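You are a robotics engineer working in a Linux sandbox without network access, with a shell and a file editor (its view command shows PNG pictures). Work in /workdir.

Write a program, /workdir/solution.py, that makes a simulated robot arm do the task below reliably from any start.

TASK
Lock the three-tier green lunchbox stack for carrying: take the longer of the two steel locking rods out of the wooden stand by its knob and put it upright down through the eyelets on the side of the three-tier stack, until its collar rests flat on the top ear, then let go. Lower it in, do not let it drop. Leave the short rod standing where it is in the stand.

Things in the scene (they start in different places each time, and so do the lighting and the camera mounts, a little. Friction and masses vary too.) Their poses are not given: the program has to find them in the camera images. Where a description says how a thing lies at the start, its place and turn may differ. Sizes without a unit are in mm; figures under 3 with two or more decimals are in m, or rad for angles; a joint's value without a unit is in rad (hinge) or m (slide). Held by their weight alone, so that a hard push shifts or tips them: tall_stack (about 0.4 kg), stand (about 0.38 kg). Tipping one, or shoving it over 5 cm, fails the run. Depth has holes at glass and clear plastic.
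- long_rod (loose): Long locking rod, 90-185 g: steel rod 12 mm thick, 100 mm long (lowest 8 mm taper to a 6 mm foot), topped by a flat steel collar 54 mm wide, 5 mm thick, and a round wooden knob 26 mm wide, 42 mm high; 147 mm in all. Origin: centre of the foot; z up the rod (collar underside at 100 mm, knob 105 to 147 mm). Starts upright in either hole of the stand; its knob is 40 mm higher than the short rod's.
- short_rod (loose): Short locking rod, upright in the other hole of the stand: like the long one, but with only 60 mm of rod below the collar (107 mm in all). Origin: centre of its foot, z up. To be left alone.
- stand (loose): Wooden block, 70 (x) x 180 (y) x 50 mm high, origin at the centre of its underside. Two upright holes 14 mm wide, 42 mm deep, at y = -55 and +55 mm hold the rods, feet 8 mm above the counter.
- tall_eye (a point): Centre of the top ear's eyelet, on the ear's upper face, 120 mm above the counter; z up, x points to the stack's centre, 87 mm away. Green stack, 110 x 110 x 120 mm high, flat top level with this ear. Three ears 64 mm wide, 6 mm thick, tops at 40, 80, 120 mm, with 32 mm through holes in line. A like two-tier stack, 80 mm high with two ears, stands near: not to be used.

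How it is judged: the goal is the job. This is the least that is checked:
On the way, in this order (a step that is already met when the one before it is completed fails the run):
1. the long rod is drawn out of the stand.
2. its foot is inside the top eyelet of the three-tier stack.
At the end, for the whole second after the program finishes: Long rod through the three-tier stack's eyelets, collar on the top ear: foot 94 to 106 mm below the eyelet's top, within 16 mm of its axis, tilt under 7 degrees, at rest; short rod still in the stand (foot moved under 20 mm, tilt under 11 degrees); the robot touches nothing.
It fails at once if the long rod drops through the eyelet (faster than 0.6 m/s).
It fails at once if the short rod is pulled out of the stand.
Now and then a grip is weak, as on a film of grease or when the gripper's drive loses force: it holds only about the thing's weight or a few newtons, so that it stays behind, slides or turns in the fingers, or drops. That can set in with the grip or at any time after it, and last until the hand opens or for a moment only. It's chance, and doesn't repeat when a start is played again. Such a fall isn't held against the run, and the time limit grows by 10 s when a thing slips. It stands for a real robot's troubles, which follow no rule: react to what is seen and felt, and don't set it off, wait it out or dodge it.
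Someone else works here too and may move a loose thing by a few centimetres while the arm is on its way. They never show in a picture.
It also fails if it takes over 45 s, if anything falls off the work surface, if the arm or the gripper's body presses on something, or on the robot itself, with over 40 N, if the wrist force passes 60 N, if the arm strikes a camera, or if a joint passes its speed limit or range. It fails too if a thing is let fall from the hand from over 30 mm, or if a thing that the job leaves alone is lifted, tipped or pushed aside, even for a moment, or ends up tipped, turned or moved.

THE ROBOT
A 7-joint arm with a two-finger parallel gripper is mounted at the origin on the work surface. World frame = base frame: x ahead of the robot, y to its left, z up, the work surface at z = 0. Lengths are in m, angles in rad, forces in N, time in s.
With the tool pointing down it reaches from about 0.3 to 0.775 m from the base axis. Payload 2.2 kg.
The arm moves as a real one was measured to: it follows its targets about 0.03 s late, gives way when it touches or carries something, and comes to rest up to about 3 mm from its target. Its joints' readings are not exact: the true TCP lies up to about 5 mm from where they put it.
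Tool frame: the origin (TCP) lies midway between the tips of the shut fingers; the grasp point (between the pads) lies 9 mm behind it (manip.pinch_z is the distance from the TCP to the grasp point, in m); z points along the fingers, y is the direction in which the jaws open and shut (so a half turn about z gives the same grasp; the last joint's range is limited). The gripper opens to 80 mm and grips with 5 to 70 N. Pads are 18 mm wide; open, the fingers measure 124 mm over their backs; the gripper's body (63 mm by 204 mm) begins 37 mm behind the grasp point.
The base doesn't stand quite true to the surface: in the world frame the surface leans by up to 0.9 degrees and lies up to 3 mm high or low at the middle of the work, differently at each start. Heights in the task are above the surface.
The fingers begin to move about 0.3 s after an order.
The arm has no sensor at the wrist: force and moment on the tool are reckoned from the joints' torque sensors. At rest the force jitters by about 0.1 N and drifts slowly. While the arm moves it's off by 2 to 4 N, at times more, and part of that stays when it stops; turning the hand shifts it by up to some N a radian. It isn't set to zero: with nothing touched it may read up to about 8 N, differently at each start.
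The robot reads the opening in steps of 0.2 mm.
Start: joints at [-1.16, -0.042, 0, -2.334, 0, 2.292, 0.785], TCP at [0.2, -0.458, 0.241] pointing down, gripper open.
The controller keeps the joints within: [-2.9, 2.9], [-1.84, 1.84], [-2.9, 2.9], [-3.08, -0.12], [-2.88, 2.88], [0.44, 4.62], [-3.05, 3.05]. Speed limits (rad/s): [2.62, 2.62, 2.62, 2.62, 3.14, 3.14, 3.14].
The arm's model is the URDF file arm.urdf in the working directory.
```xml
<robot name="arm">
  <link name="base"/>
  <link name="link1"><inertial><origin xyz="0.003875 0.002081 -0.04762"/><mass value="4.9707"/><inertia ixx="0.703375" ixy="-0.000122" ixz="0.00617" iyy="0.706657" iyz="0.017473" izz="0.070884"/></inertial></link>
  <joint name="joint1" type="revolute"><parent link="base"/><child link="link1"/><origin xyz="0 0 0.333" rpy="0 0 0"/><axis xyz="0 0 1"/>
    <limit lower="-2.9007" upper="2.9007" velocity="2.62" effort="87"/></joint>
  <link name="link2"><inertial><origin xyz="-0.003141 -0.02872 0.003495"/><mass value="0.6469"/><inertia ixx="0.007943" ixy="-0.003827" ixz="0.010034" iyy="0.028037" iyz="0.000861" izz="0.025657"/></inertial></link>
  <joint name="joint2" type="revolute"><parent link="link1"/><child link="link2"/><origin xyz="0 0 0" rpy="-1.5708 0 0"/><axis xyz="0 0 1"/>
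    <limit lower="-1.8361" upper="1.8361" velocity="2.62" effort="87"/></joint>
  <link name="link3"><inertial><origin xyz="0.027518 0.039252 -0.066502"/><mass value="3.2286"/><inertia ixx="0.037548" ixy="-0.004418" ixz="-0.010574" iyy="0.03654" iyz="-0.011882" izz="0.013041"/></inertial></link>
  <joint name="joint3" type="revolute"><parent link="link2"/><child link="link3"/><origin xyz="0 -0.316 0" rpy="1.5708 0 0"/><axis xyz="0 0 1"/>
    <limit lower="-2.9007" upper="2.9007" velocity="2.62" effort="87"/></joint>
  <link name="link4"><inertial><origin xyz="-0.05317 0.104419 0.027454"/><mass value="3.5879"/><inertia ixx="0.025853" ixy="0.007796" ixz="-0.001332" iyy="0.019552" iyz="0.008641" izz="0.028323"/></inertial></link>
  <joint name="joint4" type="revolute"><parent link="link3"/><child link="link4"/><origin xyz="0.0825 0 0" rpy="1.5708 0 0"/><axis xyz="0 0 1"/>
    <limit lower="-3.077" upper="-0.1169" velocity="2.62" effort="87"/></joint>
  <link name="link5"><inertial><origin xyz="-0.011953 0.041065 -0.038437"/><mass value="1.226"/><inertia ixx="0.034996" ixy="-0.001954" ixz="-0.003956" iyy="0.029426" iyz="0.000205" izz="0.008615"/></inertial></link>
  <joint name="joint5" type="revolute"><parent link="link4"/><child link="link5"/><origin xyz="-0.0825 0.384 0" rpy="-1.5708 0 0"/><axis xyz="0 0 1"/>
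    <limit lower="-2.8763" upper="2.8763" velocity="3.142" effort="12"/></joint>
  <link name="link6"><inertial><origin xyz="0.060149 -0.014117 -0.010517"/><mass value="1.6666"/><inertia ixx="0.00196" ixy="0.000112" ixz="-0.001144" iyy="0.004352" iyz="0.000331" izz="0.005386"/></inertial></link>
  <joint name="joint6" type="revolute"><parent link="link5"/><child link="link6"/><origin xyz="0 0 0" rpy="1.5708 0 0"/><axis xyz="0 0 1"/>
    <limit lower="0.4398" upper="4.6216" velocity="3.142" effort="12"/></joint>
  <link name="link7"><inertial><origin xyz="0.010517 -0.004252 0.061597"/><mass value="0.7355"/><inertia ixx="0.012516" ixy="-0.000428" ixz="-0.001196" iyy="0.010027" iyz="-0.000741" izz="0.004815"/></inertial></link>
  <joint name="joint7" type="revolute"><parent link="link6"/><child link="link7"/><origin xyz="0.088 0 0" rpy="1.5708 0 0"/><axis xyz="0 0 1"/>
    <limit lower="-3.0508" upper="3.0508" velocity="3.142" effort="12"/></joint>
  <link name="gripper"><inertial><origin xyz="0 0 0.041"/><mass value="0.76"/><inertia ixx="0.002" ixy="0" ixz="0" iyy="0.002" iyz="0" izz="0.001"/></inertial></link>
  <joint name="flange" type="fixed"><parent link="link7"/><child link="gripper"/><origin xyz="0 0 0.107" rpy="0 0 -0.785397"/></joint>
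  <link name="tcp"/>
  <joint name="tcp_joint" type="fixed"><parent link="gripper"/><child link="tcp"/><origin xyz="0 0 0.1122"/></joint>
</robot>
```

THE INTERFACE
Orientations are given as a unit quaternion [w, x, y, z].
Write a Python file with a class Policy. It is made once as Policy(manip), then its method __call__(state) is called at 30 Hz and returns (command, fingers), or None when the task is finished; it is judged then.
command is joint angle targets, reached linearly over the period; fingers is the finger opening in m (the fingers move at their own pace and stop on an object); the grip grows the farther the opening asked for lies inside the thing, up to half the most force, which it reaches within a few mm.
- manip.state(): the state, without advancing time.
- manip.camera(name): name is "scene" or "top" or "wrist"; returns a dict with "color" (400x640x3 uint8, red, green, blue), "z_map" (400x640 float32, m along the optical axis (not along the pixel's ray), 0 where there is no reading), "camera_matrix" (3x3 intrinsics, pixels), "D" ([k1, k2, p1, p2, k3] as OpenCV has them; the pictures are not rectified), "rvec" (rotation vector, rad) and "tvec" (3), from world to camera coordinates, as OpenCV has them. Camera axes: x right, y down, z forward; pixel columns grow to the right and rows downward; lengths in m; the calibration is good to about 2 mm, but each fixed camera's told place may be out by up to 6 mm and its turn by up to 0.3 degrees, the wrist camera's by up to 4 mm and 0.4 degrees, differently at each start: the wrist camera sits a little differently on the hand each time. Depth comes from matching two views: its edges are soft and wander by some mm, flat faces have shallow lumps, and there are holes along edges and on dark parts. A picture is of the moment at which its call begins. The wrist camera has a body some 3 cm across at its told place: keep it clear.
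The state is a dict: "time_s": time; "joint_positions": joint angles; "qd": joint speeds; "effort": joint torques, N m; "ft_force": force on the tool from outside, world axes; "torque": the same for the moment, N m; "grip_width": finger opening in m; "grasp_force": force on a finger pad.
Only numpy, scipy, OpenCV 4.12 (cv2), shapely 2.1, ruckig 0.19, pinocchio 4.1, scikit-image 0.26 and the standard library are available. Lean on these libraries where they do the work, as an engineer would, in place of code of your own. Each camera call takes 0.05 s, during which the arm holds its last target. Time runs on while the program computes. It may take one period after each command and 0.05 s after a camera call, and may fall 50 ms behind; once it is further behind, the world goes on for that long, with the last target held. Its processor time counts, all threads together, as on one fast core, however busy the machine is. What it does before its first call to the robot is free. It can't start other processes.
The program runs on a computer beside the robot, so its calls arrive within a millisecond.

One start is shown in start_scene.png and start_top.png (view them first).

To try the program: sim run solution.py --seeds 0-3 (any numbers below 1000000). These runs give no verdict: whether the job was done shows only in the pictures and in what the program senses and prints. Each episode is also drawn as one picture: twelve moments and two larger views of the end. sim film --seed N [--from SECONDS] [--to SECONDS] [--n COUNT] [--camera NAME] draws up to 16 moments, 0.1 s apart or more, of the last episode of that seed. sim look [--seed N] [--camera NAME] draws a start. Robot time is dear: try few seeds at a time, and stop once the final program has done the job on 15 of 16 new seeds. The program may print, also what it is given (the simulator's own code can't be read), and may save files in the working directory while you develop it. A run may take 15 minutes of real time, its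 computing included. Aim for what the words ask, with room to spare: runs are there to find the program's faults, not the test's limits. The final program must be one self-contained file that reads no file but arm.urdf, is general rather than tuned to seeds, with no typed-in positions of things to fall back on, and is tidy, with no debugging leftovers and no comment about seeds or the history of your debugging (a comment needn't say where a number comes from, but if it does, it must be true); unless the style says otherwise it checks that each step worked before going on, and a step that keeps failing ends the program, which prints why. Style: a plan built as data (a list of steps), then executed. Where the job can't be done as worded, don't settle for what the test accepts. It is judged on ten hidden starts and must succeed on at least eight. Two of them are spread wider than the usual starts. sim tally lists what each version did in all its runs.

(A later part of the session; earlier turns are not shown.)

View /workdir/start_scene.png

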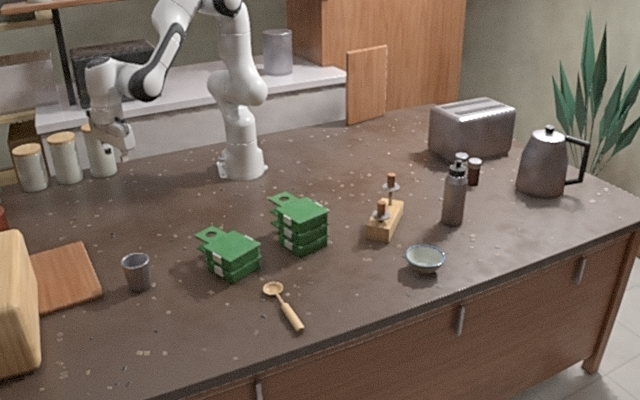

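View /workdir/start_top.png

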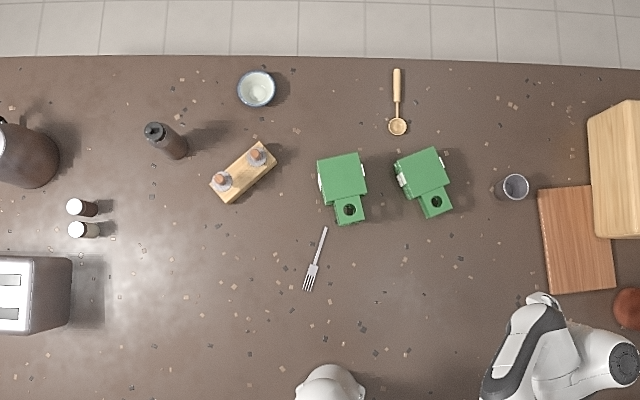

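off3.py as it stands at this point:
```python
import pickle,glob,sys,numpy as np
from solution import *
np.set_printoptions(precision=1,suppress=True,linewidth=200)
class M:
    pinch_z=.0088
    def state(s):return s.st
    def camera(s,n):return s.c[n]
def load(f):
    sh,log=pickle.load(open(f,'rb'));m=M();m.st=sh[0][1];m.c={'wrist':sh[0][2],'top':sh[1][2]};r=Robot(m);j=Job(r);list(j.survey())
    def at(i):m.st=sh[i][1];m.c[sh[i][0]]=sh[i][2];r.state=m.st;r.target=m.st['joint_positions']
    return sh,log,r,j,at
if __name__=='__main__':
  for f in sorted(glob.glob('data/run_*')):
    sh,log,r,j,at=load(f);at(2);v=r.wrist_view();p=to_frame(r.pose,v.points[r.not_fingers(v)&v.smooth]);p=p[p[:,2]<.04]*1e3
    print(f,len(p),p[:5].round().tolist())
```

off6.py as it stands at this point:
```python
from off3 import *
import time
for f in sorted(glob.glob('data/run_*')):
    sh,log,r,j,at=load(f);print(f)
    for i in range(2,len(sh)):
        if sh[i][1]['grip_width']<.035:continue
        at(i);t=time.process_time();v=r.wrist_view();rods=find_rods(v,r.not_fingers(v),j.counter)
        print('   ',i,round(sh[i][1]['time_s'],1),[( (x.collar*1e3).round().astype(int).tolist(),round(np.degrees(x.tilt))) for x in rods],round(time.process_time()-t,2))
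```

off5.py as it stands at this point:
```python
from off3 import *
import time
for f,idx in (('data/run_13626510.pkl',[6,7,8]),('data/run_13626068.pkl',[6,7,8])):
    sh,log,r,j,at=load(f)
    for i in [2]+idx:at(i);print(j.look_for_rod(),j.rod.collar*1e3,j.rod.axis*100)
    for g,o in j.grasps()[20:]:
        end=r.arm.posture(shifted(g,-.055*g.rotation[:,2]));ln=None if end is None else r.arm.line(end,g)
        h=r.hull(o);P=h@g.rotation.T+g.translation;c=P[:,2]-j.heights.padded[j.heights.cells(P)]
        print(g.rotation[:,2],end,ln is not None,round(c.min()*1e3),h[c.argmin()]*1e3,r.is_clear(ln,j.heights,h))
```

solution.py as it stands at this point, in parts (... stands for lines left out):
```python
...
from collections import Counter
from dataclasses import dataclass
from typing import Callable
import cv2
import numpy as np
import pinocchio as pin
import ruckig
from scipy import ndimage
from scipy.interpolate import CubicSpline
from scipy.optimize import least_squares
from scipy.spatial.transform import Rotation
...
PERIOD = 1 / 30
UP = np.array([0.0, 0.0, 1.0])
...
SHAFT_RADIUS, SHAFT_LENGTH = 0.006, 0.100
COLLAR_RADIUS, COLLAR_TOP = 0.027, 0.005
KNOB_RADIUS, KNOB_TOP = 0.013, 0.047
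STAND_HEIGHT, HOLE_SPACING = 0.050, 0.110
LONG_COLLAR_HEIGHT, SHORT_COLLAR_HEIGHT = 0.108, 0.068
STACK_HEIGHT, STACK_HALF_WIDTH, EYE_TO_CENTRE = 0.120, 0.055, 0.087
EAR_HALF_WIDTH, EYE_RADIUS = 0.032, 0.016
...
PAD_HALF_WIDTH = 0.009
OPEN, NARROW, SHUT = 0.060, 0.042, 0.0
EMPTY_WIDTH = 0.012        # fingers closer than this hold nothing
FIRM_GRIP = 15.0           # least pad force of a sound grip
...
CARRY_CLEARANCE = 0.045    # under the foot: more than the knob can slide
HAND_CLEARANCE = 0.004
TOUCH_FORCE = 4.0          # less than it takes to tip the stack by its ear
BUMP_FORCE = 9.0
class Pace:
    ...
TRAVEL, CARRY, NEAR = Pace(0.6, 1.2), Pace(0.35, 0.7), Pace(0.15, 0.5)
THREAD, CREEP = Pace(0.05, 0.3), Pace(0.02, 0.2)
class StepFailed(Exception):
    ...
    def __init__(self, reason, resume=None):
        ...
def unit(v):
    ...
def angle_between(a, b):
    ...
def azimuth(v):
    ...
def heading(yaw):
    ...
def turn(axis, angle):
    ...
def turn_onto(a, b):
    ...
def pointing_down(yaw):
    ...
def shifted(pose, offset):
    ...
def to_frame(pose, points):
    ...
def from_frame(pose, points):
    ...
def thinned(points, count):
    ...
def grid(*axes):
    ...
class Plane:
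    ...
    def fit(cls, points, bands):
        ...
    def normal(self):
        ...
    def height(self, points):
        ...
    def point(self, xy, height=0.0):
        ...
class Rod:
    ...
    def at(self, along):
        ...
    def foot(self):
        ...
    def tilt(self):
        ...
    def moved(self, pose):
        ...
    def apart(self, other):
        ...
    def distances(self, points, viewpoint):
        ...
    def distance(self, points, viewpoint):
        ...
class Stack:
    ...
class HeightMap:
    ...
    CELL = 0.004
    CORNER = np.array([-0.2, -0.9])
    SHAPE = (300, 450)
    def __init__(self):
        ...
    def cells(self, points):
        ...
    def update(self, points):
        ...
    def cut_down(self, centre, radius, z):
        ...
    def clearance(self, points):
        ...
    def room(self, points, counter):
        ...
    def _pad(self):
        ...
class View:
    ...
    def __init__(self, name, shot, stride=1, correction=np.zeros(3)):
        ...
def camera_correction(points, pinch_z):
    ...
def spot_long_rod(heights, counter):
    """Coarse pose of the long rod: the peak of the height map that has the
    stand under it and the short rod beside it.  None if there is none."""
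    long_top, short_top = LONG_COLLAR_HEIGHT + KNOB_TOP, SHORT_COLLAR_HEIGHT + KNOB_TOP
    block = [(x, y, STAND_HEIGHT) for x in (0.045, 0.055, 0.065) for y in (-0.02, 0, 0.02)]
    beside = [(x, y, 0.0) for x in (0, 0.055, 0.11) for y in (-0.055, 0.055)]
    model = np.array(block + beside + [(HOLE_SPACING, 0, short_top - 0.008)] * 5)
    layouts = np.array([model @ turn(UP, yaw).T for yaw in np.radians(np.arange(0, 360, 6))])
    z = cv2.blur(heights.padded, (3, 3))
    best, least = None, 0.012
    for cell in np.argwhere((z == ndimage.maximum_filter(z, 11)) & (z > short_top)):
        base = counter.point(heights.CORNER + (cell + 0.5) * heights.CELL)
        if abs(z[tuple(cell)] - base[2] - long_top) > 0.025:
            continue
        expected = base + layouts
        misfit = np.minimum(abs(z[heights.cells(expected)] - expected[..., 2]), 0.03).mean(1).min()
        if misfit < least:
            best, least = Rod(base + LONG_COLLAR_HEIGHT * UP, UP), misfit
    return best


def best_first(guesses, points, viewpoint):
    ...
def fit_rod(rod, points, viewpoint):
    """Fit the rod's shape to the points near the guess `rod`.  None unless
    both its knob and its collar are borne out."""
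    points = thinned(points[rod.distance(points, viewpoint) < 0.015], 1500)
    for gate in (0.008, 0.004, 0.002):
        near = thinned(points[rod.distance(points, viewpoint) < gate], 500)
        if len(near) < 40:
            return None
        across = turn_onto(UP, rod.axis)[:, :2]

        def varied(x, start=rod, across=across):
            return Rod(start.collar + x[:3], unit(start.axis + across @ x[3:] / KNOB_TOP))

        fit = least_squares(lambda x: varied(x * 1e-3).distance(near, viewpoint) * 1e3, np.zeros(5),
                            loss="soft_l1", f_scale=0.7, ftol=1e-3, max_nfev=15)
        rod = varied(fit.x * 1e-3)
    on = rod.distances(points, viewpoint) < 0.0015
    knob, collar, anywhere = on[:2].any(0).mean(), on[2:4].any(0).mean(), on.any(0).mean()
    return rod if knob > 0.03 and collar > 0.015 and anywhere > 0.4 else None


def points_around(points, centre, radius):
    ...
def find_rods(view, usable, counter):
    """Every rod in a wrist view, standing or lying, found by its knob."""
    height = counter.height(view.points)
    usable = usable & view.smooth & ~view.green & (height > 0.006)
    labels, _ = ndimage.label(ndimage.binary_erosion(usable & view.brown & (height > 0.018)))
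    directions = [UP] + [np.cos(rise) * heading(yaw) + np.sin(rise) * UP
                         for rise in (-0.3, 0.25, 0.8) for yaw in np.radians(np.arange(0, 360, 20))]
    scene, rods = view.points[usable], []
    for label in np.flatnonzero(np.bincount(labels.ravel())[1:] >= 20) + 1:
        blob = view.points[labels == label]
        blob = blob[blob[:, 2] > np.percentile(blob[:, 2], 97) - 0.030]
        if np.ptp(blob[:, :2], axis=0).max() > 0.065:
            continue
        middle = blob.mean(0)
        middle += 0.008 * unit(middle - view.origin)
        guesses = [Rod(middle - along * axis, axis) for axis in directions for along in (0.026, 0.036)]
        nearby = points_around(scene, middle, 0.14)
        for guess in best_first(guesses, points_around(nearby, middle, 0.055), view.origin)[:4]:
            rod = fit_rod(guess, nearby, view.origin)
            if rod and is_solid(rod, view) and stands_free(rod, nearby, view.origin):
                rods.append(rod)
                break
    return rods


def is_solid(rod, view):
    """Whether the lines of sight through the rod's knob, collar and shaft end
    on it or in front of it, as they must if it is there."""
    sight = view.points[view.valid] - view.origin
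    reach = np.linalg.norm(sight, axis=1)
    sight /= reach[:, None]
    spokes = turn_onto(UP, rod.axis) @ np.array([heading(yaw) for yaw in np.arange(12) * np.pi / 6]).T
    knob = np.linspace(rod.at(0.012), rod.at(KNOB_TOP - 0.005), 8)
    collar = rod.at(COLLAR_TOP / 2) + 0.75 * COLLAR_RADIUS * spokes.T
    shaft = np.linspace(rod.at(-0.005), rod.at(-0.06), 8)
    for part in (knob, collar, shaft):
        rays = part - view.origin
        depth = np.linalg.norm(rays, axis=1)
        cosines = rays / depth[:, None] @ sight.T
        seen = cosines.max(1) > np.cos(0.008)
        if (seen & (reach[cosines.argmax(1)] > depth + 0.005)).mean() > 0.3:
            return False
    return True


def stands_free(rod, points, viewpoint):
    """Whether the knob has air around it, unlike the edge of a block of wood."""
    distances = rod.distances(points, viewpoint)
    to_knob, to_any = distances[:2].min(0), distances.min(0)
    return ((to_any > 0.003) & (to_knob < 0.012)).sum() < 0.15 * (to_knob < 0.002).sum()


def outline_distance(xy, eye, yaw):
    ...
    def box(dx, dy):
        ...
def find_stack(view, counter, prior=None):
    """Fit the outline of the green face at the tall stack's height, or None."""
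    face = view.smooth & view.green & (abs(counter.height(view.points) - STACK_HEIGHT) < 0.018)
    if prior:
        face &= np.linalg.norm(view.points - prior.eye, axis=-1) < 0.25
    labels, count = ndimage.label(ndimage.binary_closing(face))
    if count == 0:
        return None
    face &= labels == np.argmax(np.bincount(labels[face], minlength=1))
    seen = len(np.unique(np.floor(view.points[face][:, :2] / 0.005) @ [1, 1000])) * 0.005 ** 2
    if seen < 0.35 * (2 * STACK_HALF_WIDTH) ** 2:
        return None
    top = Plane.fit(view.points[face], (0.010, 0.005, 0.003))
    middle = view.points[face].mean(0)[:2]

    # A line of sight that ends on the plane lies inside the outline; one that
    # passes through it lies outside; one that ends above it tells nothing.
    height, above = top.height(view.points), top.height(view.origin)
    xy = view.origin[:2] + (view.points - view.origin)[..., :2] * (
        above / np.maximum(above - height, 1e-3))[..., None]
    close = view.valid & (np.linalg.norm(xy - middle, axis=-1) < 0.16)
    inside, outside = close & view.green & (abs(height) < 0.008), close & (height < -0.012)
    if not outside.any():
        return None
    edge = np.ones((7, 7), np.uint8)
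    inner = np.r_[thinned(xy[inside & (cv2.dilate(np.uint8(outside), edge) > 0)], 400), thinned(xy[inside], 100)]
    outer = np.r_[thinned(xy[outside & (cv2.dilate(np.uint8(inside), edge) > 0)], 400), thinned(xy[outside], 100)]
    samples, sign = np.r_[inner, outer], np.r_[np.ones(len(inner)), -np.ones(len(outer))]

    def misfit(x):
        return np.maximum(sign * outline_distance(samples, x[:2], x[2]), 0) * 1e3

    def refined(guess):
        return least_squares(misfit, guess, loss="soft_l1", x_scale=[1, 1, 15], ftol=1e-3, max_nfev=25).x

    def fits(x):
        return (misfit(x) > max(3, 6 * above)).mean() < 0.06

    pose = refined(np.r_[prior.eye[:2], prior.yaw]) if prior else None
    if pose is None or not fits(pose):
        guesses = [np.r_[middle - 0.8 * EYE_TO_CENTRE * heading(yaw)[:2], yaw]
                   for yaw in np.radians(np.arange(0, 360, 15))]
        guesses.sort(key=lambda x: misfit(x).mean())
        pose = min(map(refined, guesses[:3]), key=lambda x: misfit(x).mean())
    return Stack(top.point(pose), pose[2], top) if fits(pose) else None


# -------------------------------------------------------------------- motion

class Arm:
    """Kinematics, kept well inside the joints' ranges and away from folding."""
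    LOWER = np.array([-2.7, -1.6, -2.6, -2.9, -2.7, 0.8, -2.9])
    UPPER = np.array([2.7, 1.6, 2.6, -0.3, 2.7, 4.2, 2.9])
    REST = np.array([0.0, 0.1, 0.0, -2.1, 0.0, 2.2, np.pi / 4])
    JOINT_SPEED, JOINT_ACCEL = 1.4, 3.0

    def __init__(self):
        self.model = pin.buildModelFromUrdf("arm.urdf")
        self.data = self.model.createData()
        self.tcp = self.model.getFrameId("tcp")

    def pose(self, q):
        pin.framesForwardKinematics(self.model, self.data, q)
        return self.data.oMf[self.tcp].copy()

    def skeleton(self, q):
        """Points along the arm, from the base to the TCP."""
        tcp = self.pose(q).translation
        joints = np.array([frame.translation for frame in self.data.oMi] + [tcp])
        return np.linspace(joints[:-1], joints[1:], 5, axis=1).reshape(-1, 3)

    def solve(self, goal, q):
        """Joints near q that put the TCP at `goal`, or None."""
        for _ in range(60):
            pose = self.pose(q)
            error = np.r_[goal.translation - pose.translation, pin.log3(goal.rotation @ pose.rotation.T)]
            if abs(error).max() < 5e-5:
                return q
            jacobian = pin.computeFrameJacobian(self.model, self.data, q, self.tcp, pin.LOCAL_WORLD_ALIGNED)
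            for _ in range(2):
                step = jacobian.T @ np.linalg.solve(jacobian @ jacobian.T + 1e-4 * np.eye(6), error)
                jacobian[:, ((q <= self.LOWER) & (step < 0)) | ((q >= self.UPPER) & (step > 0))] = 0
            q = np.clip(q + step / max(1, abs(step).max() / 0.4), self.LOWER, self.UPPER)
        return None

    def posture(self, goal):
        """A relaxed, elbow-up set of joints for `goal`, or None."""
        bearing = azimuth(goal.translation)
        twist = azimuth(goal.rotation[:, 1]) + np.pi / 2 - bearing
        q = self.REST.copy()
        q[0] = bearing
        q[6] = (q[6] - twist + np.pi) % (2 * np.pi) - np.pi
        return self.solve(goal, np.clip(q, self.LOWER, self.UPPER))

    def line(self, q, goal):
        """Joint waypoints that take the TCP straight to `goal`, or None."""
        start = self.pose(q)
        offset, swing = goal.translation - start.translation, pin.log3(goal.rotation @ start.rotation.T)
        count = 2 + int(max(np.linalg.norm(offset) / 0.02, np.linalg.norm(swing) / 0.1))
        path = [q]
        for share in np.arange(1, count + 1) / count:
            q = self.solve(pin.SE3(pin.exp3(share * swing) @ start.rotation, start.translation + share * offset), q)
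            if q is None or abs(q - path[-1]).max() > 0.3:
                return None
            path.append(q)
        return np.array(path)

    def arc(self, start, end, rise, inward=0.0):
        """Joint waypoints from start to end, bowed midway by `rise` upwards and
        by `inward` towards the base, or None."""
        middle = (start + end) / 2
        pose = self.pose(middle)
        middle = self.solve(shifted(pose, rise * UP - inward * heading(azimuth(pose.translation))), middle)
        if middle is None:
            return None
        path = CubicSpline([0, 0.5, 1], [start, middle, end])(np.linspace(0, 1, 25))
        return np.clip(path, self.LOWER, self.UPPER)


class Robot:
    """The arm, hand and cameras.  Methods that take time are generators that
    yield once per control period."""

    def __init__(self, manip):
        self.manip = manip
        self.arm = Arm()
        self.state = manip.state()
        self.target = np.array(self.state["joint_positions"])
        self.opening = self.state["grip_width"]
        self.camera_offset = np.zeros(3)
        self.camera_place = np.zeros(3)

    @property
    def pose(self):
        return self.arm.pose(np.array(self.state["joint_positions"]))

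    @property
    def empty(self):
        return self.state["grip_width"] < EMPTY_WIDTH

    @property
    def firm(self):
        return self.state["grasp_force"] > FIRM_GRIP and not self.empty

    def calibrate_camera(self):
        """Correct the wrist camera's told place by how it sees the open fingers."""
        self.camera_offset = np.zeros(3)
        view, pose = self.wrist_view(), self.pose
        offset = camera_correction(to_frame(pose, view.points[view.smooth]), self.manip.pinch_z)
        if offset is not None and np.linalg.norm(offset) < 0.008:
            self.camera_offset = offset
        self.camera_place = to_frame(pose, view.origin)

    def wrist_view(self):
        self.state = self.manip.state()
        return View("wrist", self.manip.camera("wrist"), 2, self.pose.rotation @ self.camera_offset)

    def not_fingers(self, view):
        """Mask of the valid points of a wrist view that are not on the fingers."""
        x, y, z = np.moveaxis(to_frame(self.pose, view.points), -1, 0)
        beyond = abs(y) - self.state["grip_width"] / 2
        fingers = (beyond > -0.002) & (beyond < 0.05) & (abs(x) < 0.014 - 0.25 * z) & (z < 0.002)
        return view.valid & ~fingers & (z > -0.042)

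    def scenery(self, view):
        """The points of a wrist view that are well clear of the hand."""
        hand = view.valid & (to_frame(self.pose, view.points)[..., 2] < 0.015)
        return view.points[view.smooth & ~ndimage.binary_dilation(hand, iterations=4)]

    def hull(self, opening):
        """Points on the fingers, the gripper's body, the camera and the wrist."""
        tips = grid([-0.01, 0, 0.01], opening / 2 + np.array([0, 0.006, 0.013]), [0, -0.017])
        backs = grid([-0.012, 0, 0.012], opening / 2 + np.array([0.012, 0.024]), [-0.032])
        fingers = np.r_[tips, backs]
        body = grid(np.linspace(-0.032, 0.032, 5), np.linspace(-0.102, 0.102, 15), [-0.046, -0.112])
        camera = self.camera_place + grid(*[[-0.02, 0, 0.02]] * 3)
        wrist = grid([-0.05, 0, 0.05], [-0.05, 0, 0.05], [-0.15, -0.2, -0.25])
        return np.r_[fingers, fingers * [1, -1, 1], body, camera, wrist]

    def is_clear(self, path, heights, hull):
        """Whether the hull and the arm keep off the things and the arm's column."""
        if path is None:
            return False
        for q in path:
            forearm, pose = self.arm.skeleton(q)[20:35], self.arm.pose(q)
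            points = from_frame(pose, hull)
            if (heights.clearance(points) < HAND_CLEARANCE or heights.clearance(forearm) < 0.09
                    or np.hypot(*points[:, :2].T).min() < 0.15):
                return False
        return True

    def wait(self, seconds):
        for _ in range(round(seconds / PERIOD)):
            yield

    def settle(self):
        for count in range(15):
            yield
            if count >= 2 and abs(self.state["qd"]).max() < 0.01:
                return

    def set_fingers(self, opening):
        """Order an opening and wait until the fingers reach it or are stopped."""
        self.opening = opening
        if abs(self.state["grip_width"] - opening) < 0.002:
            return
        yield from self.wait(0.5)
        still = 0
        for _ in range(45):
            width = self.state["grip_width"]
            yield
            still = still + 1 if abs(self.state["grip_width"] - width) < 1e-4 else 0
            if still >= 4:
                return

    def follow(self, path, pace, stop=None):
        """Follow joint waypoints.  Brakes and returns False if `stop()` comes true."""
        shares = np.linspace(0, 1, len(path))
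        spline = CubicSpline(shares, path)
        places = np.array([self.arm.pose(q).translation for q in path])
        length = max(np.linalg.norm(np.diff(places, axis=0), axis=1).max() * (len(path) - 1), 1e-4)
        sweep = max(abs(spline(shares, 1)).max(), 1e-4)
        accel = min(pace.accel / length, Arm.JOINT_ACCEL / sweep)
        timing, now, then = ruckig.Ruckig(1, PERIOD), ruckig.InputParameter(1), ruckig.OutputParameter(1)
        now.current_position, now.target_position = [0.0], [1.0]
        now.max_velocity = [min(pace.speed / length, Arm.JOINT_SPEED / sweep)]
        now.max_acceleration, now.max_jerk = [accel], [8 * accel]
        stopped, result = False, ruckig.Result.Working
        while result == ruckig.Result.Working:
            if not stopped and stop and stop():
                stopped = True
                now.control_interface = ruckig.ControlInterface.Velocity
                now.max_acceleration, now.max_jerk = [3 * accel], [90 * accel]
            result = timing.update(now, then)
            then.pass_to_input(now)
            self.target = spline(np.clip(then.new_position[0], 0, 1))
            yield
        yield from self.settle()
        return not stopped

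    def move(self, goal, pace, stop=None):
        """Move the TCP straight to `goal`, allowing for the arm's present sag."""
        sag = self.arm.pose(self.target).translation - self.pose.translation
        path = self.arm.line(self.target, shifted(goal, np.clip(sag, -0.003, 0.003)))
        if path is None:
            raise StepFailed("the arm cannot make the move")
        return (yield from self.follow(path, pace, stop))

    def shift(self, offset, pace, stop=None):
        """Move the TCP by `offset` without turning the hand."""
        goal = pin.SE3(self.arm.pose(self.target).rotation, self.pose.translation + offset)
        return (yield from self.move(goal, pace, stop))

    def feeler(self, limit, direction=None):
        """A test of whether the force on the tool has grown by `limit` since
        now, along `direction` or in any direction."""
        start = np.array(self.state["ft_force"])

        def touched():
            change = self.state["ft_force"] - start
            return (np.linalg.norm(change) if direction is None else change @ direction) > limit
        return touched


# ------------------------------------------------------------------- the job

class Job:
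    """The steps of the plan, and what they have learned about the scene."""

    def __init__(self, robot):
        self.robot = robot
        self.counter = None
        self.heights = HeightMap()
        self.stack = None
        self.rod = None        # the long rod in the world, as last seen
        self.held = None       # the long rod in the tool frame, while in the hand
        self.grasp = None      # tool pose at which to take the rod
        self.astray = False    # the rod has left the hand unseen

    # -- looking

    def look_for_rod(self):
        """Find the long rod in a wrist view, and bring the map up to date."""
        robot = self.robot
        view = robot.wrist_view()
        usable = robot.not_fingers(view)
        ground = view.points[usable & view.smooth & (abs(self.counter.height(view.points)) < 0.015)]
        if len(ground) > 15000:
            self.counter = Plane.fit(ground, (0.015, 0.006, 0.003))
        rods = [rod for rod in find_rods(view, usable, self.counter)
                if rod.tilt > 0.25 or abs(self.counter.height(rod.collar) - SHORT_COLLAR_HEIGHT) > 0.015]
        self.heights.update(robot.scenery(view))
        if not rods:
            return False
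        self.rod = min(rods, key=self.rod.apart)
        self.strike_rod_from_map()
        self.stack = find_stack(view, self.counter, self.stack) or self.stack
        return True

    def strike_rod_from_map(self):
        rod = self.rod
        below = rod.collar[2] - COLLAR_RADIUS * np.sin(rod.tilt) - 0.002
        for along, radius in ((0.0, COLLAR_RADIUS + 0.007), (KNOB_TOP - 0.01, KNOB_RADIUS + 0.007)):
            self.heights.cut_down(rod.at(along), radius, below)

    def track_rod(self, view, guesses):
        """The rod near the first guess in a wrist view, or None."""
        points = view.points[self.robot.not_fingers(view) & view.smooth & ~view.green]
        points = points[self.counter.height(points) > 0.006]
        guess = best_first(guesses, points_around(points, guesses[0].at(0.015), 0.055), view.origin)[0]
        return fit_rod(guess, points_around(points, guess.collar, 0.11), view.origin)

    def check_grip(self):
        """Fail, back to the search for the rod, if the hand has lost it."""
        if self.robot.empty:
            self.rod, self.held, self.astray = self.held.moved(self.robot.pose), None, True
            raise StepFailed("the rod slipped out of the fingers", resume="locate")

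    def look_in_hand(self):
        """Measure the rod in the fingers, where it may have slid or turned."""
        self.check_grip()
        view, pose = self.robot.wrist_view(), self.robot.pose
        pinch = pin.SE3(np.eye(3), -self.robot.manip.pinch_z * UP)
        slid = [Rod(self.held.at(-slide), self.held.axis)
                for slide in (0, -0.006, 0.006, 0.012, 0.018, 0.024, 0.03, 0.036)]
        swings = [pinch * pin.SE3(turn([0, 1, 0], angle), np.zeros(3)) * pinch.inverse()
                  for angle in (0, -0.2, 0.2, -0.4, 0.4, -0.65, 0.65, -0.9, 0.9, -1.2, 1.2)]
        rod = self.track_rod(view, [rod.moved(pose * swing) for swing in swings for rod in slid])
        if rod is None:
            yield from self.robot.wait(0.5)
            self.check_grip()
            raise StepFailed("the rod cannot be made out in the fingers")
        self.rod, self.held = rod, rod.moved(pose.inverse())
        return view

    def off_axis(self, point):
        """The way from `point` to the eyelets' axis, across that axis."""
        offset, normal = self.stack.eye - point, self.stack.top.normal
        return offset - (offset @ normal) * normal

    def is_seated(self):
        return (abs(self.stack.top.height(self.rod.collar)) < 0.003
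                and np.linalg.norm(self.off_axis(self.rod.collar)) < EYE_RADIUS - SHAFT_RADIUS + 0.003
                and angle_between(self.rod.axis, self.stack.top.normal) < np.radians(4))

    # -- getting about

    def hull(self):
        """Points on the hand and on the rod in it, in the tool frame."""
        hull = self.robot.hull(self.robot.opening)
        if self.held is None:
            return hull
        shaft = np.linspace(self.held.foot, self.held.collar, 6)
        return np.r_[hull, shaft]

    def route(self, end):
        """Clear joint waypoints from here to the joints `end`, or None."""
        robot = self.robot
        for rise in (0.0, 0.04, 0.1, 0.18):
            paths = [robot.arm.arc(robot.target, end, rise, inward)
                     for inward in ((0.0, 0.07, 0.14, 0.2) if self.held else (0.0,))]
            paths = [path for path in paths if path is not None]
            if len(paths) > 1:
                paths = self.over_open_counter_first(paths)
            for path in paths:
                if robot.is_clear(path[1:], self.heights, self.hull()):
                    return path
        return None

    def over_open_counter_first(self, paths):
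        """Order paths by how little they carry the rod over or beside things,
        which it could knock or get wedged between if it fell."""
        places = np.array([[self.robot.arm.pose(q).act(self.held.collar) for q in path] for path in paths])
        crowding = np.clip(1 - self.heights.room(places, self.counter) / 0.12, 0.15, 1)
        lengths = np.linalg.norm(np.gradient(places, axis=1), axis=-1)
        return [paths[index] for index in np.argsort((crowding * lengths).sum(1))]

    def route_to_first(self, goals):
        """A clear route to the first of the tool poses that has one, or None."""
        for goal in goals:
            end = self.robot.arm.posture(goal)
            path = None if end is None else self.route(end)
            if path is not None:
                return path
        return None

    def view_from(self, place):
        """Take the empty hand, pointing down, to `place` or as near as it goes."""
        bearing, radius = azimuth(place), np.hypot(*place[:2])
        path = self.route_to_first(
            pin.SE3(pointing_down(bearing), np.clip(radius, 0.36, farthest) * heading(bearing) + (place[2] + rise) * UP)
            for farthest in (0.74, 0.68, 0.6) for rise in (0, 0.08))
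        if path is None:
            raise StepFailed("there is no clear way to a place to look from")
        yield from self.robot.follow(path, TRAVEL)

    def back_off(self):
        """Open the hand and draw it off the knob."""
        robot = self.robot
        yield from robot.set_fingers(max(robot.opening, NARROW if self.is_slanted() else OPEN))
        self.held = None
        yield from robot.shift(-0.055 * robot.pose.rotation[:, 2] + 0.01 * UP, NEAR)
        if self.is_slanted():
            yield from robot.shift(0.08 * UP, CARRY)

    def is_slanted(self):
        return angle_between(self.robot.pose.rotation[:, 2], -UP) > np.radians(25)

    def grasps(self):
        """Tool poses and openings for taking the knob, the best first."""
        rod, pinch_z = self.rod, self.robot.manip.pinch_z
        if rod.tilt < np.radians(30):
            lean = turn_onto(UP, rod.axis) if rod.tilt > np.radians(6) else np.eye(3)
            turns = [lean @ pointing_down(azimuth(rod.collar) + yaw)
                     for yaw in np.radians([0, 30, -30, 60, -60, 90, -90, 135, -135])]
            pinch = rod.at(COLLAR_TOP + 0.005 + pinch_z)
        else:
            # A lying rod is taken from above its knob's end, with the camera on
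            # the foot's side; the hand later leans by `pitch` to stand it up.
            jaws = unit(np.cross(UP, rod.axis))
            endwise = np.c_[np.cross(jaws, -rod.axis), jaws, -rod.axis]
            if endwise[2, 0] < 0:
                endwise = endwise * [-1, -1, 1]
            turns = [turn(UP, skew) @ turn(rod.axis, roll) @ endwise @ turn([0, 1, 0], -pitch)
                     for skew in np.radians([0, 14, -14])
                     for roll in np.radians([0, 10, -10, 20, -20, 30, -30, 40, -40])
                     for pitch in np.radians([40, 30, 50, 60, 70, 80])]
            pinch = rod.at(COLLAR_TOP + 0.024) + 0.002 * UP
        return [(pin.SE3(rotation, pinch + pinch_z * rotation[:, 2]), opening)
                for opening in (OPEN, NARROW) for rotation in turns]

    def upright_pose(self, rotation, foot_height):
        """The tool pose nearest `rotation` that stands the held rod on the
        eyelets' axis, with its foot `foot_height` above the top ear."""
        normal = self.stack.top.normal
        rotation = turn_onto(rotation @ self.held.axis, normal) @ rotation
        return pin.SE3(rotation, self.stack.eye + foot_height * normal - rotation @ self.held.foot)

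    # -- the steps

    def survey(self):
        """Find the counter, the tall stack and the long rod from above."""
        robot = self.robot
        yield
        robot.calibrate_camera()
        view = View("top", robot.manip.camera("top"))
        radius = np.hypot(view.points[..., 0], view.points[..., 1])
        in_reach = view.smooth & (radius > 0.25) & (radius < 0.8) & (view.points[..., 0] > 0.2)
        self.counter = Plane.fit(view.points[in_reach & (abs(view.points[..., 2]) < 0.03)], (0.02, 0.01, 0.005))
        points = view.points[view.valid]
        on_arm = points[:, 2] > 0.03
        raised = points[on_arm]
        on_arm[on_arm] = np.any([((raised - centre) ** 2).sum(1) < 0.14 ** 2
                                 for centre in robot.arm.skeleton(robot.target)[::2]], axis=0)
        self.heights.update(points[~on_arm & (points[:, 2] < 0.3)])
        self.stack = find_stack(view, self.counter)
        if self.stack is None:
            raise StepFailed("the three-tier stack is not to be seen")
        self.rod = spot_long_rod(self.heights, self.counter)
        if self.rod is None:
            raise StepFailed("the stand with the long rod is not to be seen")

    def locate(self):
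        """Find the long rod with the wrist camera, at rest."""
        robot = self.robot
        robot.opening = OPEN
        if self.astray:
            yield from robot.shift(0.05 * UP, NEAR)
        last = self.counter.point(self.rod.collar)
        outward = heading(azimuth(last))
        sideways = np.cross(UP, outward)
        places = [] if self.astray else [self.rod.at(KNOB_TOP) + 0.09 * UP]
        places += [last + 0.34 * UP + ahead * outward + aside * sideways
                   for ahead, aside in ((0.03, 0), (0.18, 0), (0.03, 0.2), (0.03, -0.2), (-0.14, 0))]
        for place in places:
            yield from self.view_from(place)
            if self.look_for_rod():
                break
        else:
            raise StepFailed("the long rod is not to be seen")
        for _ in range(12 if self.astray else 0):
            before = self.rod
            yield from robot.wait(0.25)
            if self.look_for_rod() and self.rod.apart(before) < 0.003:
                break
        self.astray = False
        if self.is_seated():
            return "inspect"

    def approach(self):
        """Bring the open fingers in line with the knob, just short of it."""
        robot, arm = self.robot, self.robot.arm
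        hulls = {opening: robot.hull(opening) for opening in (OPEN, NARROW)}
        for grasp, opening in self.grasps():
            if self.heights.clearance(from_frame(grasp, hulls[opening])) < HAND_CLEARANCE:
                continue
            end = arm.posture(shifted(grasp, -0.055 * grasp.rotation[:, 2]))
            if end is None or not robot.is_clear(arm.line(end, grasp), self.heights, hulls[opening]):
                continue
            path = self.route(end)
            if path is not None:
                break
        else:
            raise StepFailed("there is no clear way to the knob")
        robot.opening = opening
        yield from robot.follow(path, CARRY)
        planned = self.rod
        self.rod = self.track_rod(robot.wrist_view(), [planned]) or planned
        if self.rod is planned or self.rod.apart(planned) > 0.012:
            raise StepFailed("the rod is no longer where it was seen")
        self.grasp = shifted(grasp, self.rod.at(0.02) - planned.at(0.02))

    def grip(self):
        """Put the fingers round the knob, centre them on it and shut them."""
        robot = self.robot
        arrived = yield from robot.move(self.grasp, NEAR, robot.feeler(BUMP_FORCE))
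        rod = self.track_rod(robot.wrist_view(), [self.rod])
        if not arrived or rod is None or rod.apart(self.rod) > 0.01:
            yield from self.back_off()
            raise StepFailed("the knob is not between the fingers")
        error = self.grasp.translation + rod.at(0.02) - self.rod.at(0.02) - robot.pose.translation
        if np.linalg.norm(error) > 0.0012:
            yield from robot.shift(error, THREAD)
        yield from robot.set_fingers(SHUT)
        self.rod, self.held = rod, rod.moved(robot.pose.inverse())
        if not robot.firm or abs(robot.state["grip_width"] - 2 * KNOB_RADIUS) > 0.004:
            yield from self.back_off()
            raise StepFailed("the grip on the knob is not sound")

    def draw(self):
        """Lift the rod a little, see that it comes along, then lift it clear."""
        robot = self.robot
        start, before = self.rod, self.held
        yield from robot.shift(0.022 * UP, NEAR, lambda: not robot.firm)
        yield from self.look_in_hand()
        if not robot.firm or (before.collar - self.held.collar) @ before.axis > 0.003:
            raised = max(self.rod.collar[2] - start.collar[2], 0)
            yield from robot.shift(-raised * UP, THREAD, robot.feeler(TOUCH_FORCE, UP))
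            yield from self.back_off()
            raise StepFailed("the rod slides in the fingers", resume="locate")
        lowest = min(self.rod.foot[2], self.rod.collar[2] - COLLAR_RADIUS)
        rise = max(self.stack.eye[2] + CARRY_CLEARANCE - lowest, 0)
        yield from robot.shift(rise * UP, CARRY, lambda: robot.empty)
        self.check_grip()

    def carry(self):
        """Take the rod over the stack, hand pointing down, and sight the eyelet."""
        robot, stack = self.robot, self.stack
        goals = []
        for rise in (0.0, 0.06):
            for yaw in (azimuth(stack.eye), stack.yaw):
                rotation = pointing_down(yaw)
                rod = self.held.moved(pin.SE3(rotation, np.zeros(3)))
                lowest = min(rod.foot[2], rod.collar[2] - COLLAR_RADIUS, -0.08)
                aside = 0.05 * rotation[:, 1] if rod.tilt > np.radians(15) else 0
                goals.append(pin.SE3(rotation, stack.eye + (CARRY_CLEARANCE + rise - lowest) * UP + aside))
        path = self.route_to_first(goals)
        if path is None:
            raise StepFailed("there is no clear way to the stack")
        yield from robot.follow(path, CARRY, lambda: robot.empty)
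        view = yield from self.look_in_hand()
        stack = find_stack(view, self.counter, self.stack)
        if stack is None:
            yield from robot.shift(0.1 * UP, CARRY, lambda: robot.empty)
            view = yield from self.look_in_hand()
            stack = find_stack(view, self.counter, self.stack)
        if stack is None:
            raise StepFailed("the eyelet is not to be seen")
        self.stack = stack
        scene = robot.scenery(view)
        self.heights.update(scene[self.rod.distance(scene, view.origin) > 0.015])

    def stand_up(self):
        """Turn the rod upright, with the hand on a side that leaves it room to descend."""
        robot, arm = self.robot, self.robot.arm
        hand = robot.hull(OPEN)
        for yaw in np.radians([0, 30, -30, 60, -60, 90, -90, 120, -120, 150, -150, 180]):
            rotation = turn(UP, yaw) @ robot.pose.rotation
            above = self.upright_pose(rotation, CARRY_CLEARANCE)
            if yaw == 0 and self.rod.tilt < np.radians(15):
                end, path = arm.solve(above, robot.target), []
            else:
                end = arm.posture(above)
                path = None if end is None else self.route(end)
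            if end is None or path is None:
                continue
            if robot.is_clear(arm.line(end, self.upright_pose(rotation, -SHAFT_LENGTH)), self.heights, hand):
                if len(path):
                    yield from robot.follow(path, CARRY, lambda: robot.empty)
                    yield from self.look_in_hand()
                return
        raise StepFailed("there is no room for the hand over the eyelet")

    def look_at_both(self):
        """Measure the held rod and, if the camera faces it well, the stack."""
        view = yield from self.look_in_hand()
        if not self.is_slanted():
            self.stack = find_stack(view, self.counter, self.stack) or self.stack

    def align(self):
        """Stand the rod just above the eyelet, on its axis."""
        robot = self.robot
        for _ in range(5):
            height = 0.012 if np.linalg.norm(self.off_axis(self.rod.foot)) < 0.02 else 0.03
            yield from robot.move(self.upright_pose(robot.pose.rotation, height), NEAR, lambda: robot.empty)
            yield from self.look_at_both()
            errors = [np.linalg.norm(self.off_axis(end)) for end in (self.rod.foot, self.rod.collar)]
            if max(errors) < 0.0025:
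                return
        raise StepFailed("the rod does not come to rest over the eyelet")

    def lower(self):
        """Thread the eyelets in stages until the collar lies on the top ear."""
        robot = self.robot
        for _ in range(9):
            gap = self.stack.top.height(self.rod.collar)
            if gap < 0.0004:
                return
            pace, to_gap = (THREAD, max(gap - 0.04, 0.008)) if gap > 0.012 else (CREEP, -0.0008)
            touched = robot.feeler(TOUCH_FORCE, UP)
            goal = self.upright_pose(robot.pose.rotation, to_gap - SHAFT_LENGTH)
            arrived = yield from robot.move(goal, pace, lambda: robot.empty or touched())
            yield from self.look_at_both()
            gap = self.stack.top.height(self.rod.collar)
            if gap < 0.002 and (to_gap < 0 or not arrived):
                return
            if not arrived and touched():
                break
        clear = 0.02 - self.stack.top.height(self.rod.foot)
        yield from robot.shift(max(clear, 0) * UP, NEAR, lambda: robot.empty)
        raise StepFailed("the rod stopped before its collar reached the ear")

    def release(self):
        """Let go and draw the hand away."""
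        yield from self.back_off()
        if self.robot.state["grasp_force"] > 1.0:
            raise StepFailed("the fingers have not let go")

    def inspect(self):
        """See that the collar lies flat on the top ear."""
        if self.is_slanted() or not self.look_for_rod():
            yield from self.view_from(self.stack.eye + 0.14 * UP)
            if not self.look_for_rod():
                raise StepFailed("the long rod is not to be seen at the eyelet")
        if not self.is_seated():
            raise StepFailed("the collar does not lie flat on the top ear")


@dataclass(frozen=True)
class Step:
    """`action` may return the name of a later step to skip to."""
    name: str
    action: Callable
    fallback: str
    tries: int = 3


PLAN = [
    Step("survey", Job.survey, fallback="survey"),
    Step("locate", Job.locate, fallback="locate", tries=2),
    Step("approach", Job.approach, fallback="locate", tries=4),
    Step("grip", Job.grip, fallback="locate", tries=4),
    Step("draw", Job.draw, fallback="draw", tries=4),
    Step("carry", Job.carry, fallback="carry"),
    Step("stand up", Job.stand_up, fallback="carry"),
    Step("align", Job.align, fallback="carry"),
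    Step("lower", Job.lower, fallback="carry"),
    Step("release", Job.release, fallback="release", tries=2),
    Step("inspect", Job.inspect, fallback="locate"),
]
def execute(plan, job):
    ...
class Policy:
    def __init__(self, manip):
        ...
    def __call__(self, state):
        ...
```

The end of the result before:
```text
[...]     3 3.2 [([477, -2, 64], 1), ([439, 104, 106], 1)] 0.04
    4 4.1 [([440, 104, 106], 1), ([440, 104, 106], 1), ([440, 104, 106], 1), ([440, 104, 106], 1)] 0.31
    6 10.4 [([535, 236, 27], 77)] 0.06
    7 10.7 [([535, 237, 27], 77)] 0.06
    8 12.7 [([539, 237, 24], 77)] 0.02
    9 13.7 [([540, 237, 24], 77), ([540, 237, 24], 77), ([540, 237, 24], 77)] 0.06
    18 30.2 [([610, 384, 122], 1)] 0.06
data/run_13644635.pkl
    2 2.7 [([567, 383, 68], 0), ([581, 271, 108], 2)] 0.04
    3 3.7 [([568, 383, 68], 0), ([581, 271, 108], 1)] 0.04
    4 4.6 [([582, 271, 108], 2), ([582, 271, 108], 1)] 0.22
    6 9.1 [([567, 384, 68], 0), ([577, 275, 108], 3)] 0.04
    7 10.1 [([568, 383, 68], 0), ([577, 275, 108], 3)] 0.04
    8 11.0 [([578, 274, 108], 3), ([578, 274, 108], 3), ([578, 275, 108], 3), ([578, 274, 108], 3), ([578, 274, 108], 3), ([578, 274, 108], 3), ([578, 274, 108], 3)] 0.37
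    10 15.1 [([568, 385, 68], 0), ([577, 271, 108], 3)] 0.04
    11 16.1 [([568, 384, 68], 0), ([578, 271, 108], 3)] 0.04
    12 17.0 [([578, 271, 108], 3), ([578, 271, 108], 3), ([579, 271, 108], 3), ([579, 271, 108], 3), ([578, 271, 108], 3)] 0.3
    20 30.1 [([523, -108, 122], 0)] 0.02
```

```bash
cd /workdir; cat > off7.py <<'E'
from off3 import *
import solution as S
src=open('solution.py').read()
src=src.replace("    return rod if knob >","    print('  fit',(rod.collar*1e3).round(),round(np.degrees(rod.tilt)),round(knob,2),round(collar,3),round(anywhere,2))\n    return rod if knob >")
src=src.replace("        if (seen &","        print('    part',(seen & (reach[cosines.argmax(1)] > depth + 0.005)).mean())\n        if (seen &")
src=src.replace("    return ((to_any >","    print('    free',((to_any > 0.003) & (to_knob < 0.012)).sum(),(to_knob < 0.002).sum())\n    return ((to_any >")
exec(src,S.__dict__)
for f,i in (('13626510',6),('13570447',9),('13570447',14),('13570447',6),('13570447',16)):
    sh,log,r,j,at=load(f'data/run_{f}.pkl');at(i);v=r.wrist_view();print(f,i);S.find_rods(v,r.not_fingers(v),j.counter)
E
python off7.py
```

```text
13626510 6
  fit [612. 338.  42.] 104 0.08 0.028 0.24
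  fit [608. 341.  43.] 108 0.1 0.052 0.26
  fit [603. 327.  41.] 99 0.19 0.04 0.33
  fit [612. 332.  43.] 104 0.09 0.033 0.27
  fit [612. 304.  46.] 105 0.11 0.025 0.23
  fit [603. 291.  36.] 88 0.25 0.042 0.29
  fit [616. 302.  49.] 108 0.09 0.025 0.25
  fit [614. 289.  37.] 91 0.26 0.04 0.3
  fit [613. 247.  45.] 103 0.14 0.015 0.24
  fit [628. 242.  48.] 110 0.17 0.091 0.26
  fit [619. 248.  46.] 104 0.16 0.04 0.24
  fit [612. 249.  44.] 100 0.15 0.014 0.29
  fit [619. 326.  36.] 89 0.33 0.062 0.39
  fit [620. 325.  36.] 89 0.33 0.061 0.39
  fit [614. 323.  37.] 89 0.33 0.057 0.38
  fit [617. 343.  41.] 102 0.18 0.095 0.34
  fit [621. 289.  36.] 90 0.25 0.039 0.29
  fit [608. 305.  46.] 107 0.08 0.024 0.24
  fit [625. 293.  36.] 90 0.24 0.04 0.28
  fit [613. 304.  42.] 98 0.17 0.038 0.3
  fit [462.  35.  23.] 77 0.43 0.047 0.88
    part 0.0
    part 0.3333333333333333
  fit [462.  36.  24.] 78 0.64 0.064 0.88
    part 0.0
    part 0.3333333333333333
  fit [478.  27.  16.] 66 0.37 0.043 0.41
    part 0.0
    part 0.5
  fit [448.  45.  23.] 79 0.35 0.031 0.39
13570447 9
  fit [ 605. -111.   71.] 1 0.37 0.482 0.84
    part 0.0
    part 0.0
    part 0.0
    free 0 239
  fit [564. 161.  42.] 108 0.21 0.059 0.29
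  fit [569. 159.  31.] 75 0.16 0.036 0.2
  fit [571. 156.  41.] 103 0.35 0.088 0.44
    part 0.0
    part 0.6666666666666666
  fit [568. 150.  32.] 77 0.14 0.053 0.21
13570447 14
  fit [ 604. -110.   71.] 1 0.4 0.46 0.85
    part 0.0
    part 0.0
    part 0.0
    free 0 262
  fit [526. 146.  31.] 78 0.27 0.142 0.49
    part 0.0
    part 0.0
    part 0.5
  fit [568. 159.  31.] 76 0.14 0.043 0.2
  fit [562. 165.  42.] 106 0.18 0.043 0.25
  fit [571. 157.  41.] 103 0.32 0.086 0.4
    part 0.0
    part 0.6666666666666666
13570447 6
  fit [500. 150.  47.] 105 0.24 0.034 0.27
  fit [499. 150.  48.] 107 0.24 0.034 0.27
  fit [501. 134.  46.] 107 0.24 0.039 0.28
  fit [554. 134.  30.] 73 0.26 0.041 0.29
  fit [615. -85.  52.] 43 0.1 0.038 0.2
  fit [608. -83.  51.] 39 0.1 0.049 0.19
  fit [621. -87.  54.] 50 0.1 0.039 0.2
  fit [593. -86.  53.] 44 0.1 0.039 0.19
13570447 16
  fit [575. 154.  35.] 90 0.4 0.0 0.4
  fit [576. 151.  34.] 88 0.39 0.0 0.39
  fit [570. 155.  35.] 90 0.32 0.035 0.35
  fit [570. 154.  34.] 88 0.29 0.033 0.32
```

```bash
cd /workdir; python - <<'E'
s=open('solution.py').read()
def rep(a,b):
    global s
    assert s.count(a)==1,(s.count(a),a)
    s=s.replace(a,b)
rep("> depth + 0.005)).mean()","> 1.03 * depth)).mean()")
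rep("""    labels, _ = ndimage.label(ndimage.binary_erosion(usable & view.brown & (height > 0.018)))
""","""    knobs = (view.brown & (height > 0.018)) | (height > STACK_HEIGHT + 0.015)
    labels, _ = ndimage.label(ndimage.binary_erosion(usable & knobs))
""")
rep("""        middle = blob.mean(0)
""","""        middle = blob.mean(0)
        if any(np.linalg.norm(middle - rod.at(0.02)) < 0.04 for rod in rods):
            continue
""")
rep("""        yield from robot.shift(0.022 * UP, NEAR, lambda: not robot.firm)""","""        yield from robot.shift(0.022 * UP, CARRY, lambda: not robot.firm)""")
rep("@ before.axis > 0.003:","@ before.axis > 0.0015:")
rep("""            raise StepFailed("the rod slides in the fingers", resume="locate")
        lowest = min(self.rod.foot[2], self.rod.collar[2] - COLLAR_RADIUS)
        rise = max(self.stack.eye[2] + CARRY_CLEARANCE - lowest, 0)
        yield from robot.shift(rise * UP, CARRY, lambda: robot.empty)
        self.check_grip()
""","""            raise StepFailed("the grip is weak, so the rod was put back", resume="locate")

    def lift(self):
        \"\"\"Lift the rod straight up until it clears the stacks.\"\"\"
        robot = self.robot
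        rod = self.held.moved(robot.pose)
        rise = self.stack.eye[2] + CARRY_CLEARANCE - min(rod.foot[2], rod.collar[2] - COLLAR_RADIUS)
        if rise > 0.005:
            yield from robot.shift(rise * UP, CARRY, lambda: robot.empty)
        self.check_grip()
""")
rep('"""Lift the rod a little, see that it comes along, then lift it clear."""','"""Draw the rod up a little and see that it comes along; if not, put it back."""')
rep("""        self.heights.update(scene[self.rod.distance(scene, view.origin) > 0.015])
""","""        self.heights.update(scene[self.rod.distance(scene, view.origin) > 0.015])
        self.heights.cut_down(stack.eye, 2 * EAR_HALF_WIDTH, stack.eye[2])
""")
rep("""            if not arrived and touched():
                break
        clear = 0.02 - self.stack.top.height(self.rod.foot)
        yield from robot.shift(max(clear, 0) * UP, NEAR, lambda: robot.empty)
""","""            # The force reading drifts: it means nothing if the rod is seen to hang free.
            hangs_free = not self.is_slanted() and self.misalignment() < 0.005
            if not arrived and touched() and not hangs_free:
                break
""")
rep("""            errors = [np.linalg.norm(self.off_axis(end)) for end in (self.rod.foot, self.rod.collar)]
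            if max(errors) < 0.0025:""","""            if self.misalignment() < 0.0025:""")
rep("""    def is_seated(self):""","""    def misalignment(self):
        return max(np.linalg.norm(self.off_axis(end)) for end in (self.rod.foot, self.rod.collar))

    def is_seated(self):""")
rep("""    Step("draw", Job.draw, fallback="draw", tries=4),
    Step("carry", Job.carry, fallback="carry"),
    Step("stand up", Job.stand_up, fallback="carry"),
    Step("align", Job.align, fallback="carry"),
    Step("lower", Job.lower, fallback="carry"),""","""    Step("draw", Job.draw, fallback="lift", tries=6),
    Step("lift", Job.lift, fallback="lift"),
    Step("carry", Job.carry, fallback="lift"),
    Step("stand up", Job.stand_up, fallback="lift"),
    Step("align", Job.align, fallback="lift"),
    Step("lower", Job.lower, fallback="lift"),""")
rep("""fallback="locate", tries=4),
    Step("draw\"""","""fallback="locate", tries=6),
    Step("draw\"""")
open('solution.py','w').write(s)
E
cat > off8.py <<'E'
from off3 import *
import solution as S,time
a=Arm()
for z in(.125,.18,.28,.34):
    ok=[r for r in np.arange(.24,.86,.005) if a.posture(pin.SE3(pointing_down(0),np.array([r,0,z]))) is not None];print(z,min(ok),max(ok))
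src=open('solution.py').read()
src=src.replace("        if misfit < least:","        print(round(misfit*1e3,1),'@',round((z[tuple(cell)]-base[2])*1e3),end=' | ')\n        if misfit < least:")
src=src.replace("    return Stack(top.point(pose)","    print('stack',round((misfit(pose)>max(3,6*above)).mean(),3),end=' ')\n    return Stack(top.point(pose)")
ns={};exec(src,S.__dict__)
import off3;off3.Job=S.Job;off3.Robot=S.Robot
for f in sorted(glob.glob('data/run_*')):
    sh,log,r,j,at=load(f);v=S.View('top',sh[1][2]);m=(np.linalg.norm(v.points-(j.stack.eye+.087*heading(j.stack.yaw)),axis=-1)<.04)
    hs=cv2.cvtColor(sh[1][2]['color'],cv2.COLOR_RGB2HSV)[m];print(hs.min(0),hs.max(0))
E
python off8.py; cat > off9.py <<'E'
from off3 import *
import time
for f,idx in (('data/run_13626510.pkl',[6,7,8]),('data/run_13626068.pkl',[6,7,8]),('data/run_13638704.pkl',[6,7])):
    sh,log,r,j,at=load(f)
    for i in [2]+idx:at(i);print(j.look_for_rod(),j.rod.collar*1e3,j.rod.axis*100)
    t=time.process_time();r.opening=.06
    try:next(j.approach());print('ok',r.opening)
    except StepFailed as e:print(e)
    print(time.process_time()-t)
E
OMP_NUM_THREADS=1 python off9.py
```

```text
0.125 0.30500000000000005 0.8050000000000005
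0.18 0.29500000000000004 0.8000000000000005
0.28 0.245 0.7850000000000005
0.34 0.24 0.7700000000000005
stack 0.0 18.9 @ 157 | 18.9 @ 175 | 17.8 @ 146 | 16.7 @ 135 | 3.7 @ 158 | [ 62  72 163] [ 63  82 177]
stack 0.016 18.4 @ 158 | 18.2 @ 153 | 18.2 @ 153 | 20.6 @ 132 | 3.5 @ 157 | [ 63  68 175] [ 64  76 189]
stack 0.003 19.5 @ 144 | 17.6 @ 170 | 19.1 @ 157 | 18.3 @ 172 | 17.2 @ 178 | 7.7 @ 154 | [ 62  73 173] [ 63  79 184]
stack 0.002 18.2 @ 153 | 20.9 @ 142 | 19.6 @ 150 | 17.6 @ 161 | 15.6 @ 159 | 19.0 @ 146 | 6.1 @ 159 | 17.4 @ 140 | [ 62  76 150] [ 64  83 162]
stack 0.003 20.3 @ 133 | 20.6 @ 134 | 16.6 @ 172 | 15.5 @ 174 | 18.7 @ 137 | 15.8 @ 153 | 5.0 @ 159 | 19.2 @ 142 | [ 62  70 164] [ 63  81 181]
stack 0.002 16.5 @ 161 | 17.2 @ 155 | 20.0 @ 144 | 21.1 @ 166 | 4.3 @ 158 | 22.1 @ 131 | [ 63  73 155] [ 64  82 167]
stack 0.001 20.5 @ 178 | 19.0 @ 165 | 19.7 @ 159 | 18.8 @ 179 | 5.9 @ 163 | 18.9 @ 130 | 16.1 @ 132 | [ 63  77 161] [ 64  83 172]
stack 0.003 21.1 @ 175 | 20.1 @ 141 | 20.7 @ 179 | 20.8 @ 153 | 18.7 @ 161 | 4.3 @ 157 | [ 62  69 162] [ 63  75 173]
stack 0.001 18.0 @ 152 | 17.7 @ 156 | 16.5 @ 138 | 17.8 @ 167 | 5.9 @ 155 | 18.8 @ 155 | [ 62  73 178] [ 63  79 191]
stack 0.003 20.6 @ 176 | 19.0 @ 164 | 17.6 @ 168 | 7.0 @ 158 | [ 61  74 160] [ 62  80 173]
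stack 0.011 19.2 @ 152 | 19.7 @ 148 | 19.4 @ 161 | 18.3 @ 157 | 20.5 @ 131 | 5.6 @ 158 | 19.8 @ 131 | [ 61  57 192] [ 62  67 206]
stack 0.003 19.0 @ 162 | 19.7 @ 154 | 4.5 @ 161 | [ 62  77 147] [ 63  84 160]
stack 0.002 16.5 @ 161 | 17.2 @ 155 | 20.0 @ 144 | 21.1 @ 166 | 4.3 @ 158 | 22.1 @ 131 | [ 63  73 155] [ 64  82 167]
stack 0.003 20.3 @ 133 | 20.6 @ 134 | 16.6 @ 172 | 15.5 @ 174 | 18.7 @ 137 | 15.8 @ 153 | 5.0 @ 159 | 19.2 @ 142 | [ 62  70 164] [ 63  81 181]
stack 0.009 14.9 @ 134 | 13.3 @ 131 | 16.9 @ 154 | 6.1 @ 160 | [ 62  75 161] [ 64  81 174]
stack 0.014 17.6 @ 161 | 20.7 @ 136 | 19.9 @ 148 | 6.1 @ 156 | [ 63  75 162] [ 64  83 173]
stack 0.001 18.3 @ 145 | 5.1 @ 156 | [ 57  34 203] [ 60  46 222]
stack 0.003 20.0 @ 133 | 18.3 @ 146 | 16.1 @ 151 | 16.6 @ 168 | 9.3 @ 155 | [ 62  77 155] [ 64  84 168]
True [625.5 348.2 106.4] [ -0.1   0.1 100. ]
True [462.3  34.9  23.5] [-40.6 -88.6  22.5]
True [462.5  35.3  23.2] [-41.1 -88.4  22.5]
True [463.2  32.9  24.5] [-41.  -88.5  22.2]
ok 0.06
0.010389374000000062
True [586.6 379.7 109. ] [ -0.3   1.4 100. ]
True [593.1 -33.1  24.8] [-15.6 -96.2  22.5]
True [593.2 -33.4  24.6] [-15.8 -96.3  21.8]
True [593.6 -33.5  24.6] [-15.4 -96.4  21.8]
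there is no clear way to the knob
0.010032773999999911
True [438.1 103.9 106.2] [ -0.3   0.5 100. ]
True [535.3 236.4  27.3] [-90.9 -34.8  22.9]
True [535.2 237.1  27.4] [-90.9 -34.8  23.1]
ok 0.06
0.007731732999999963
```

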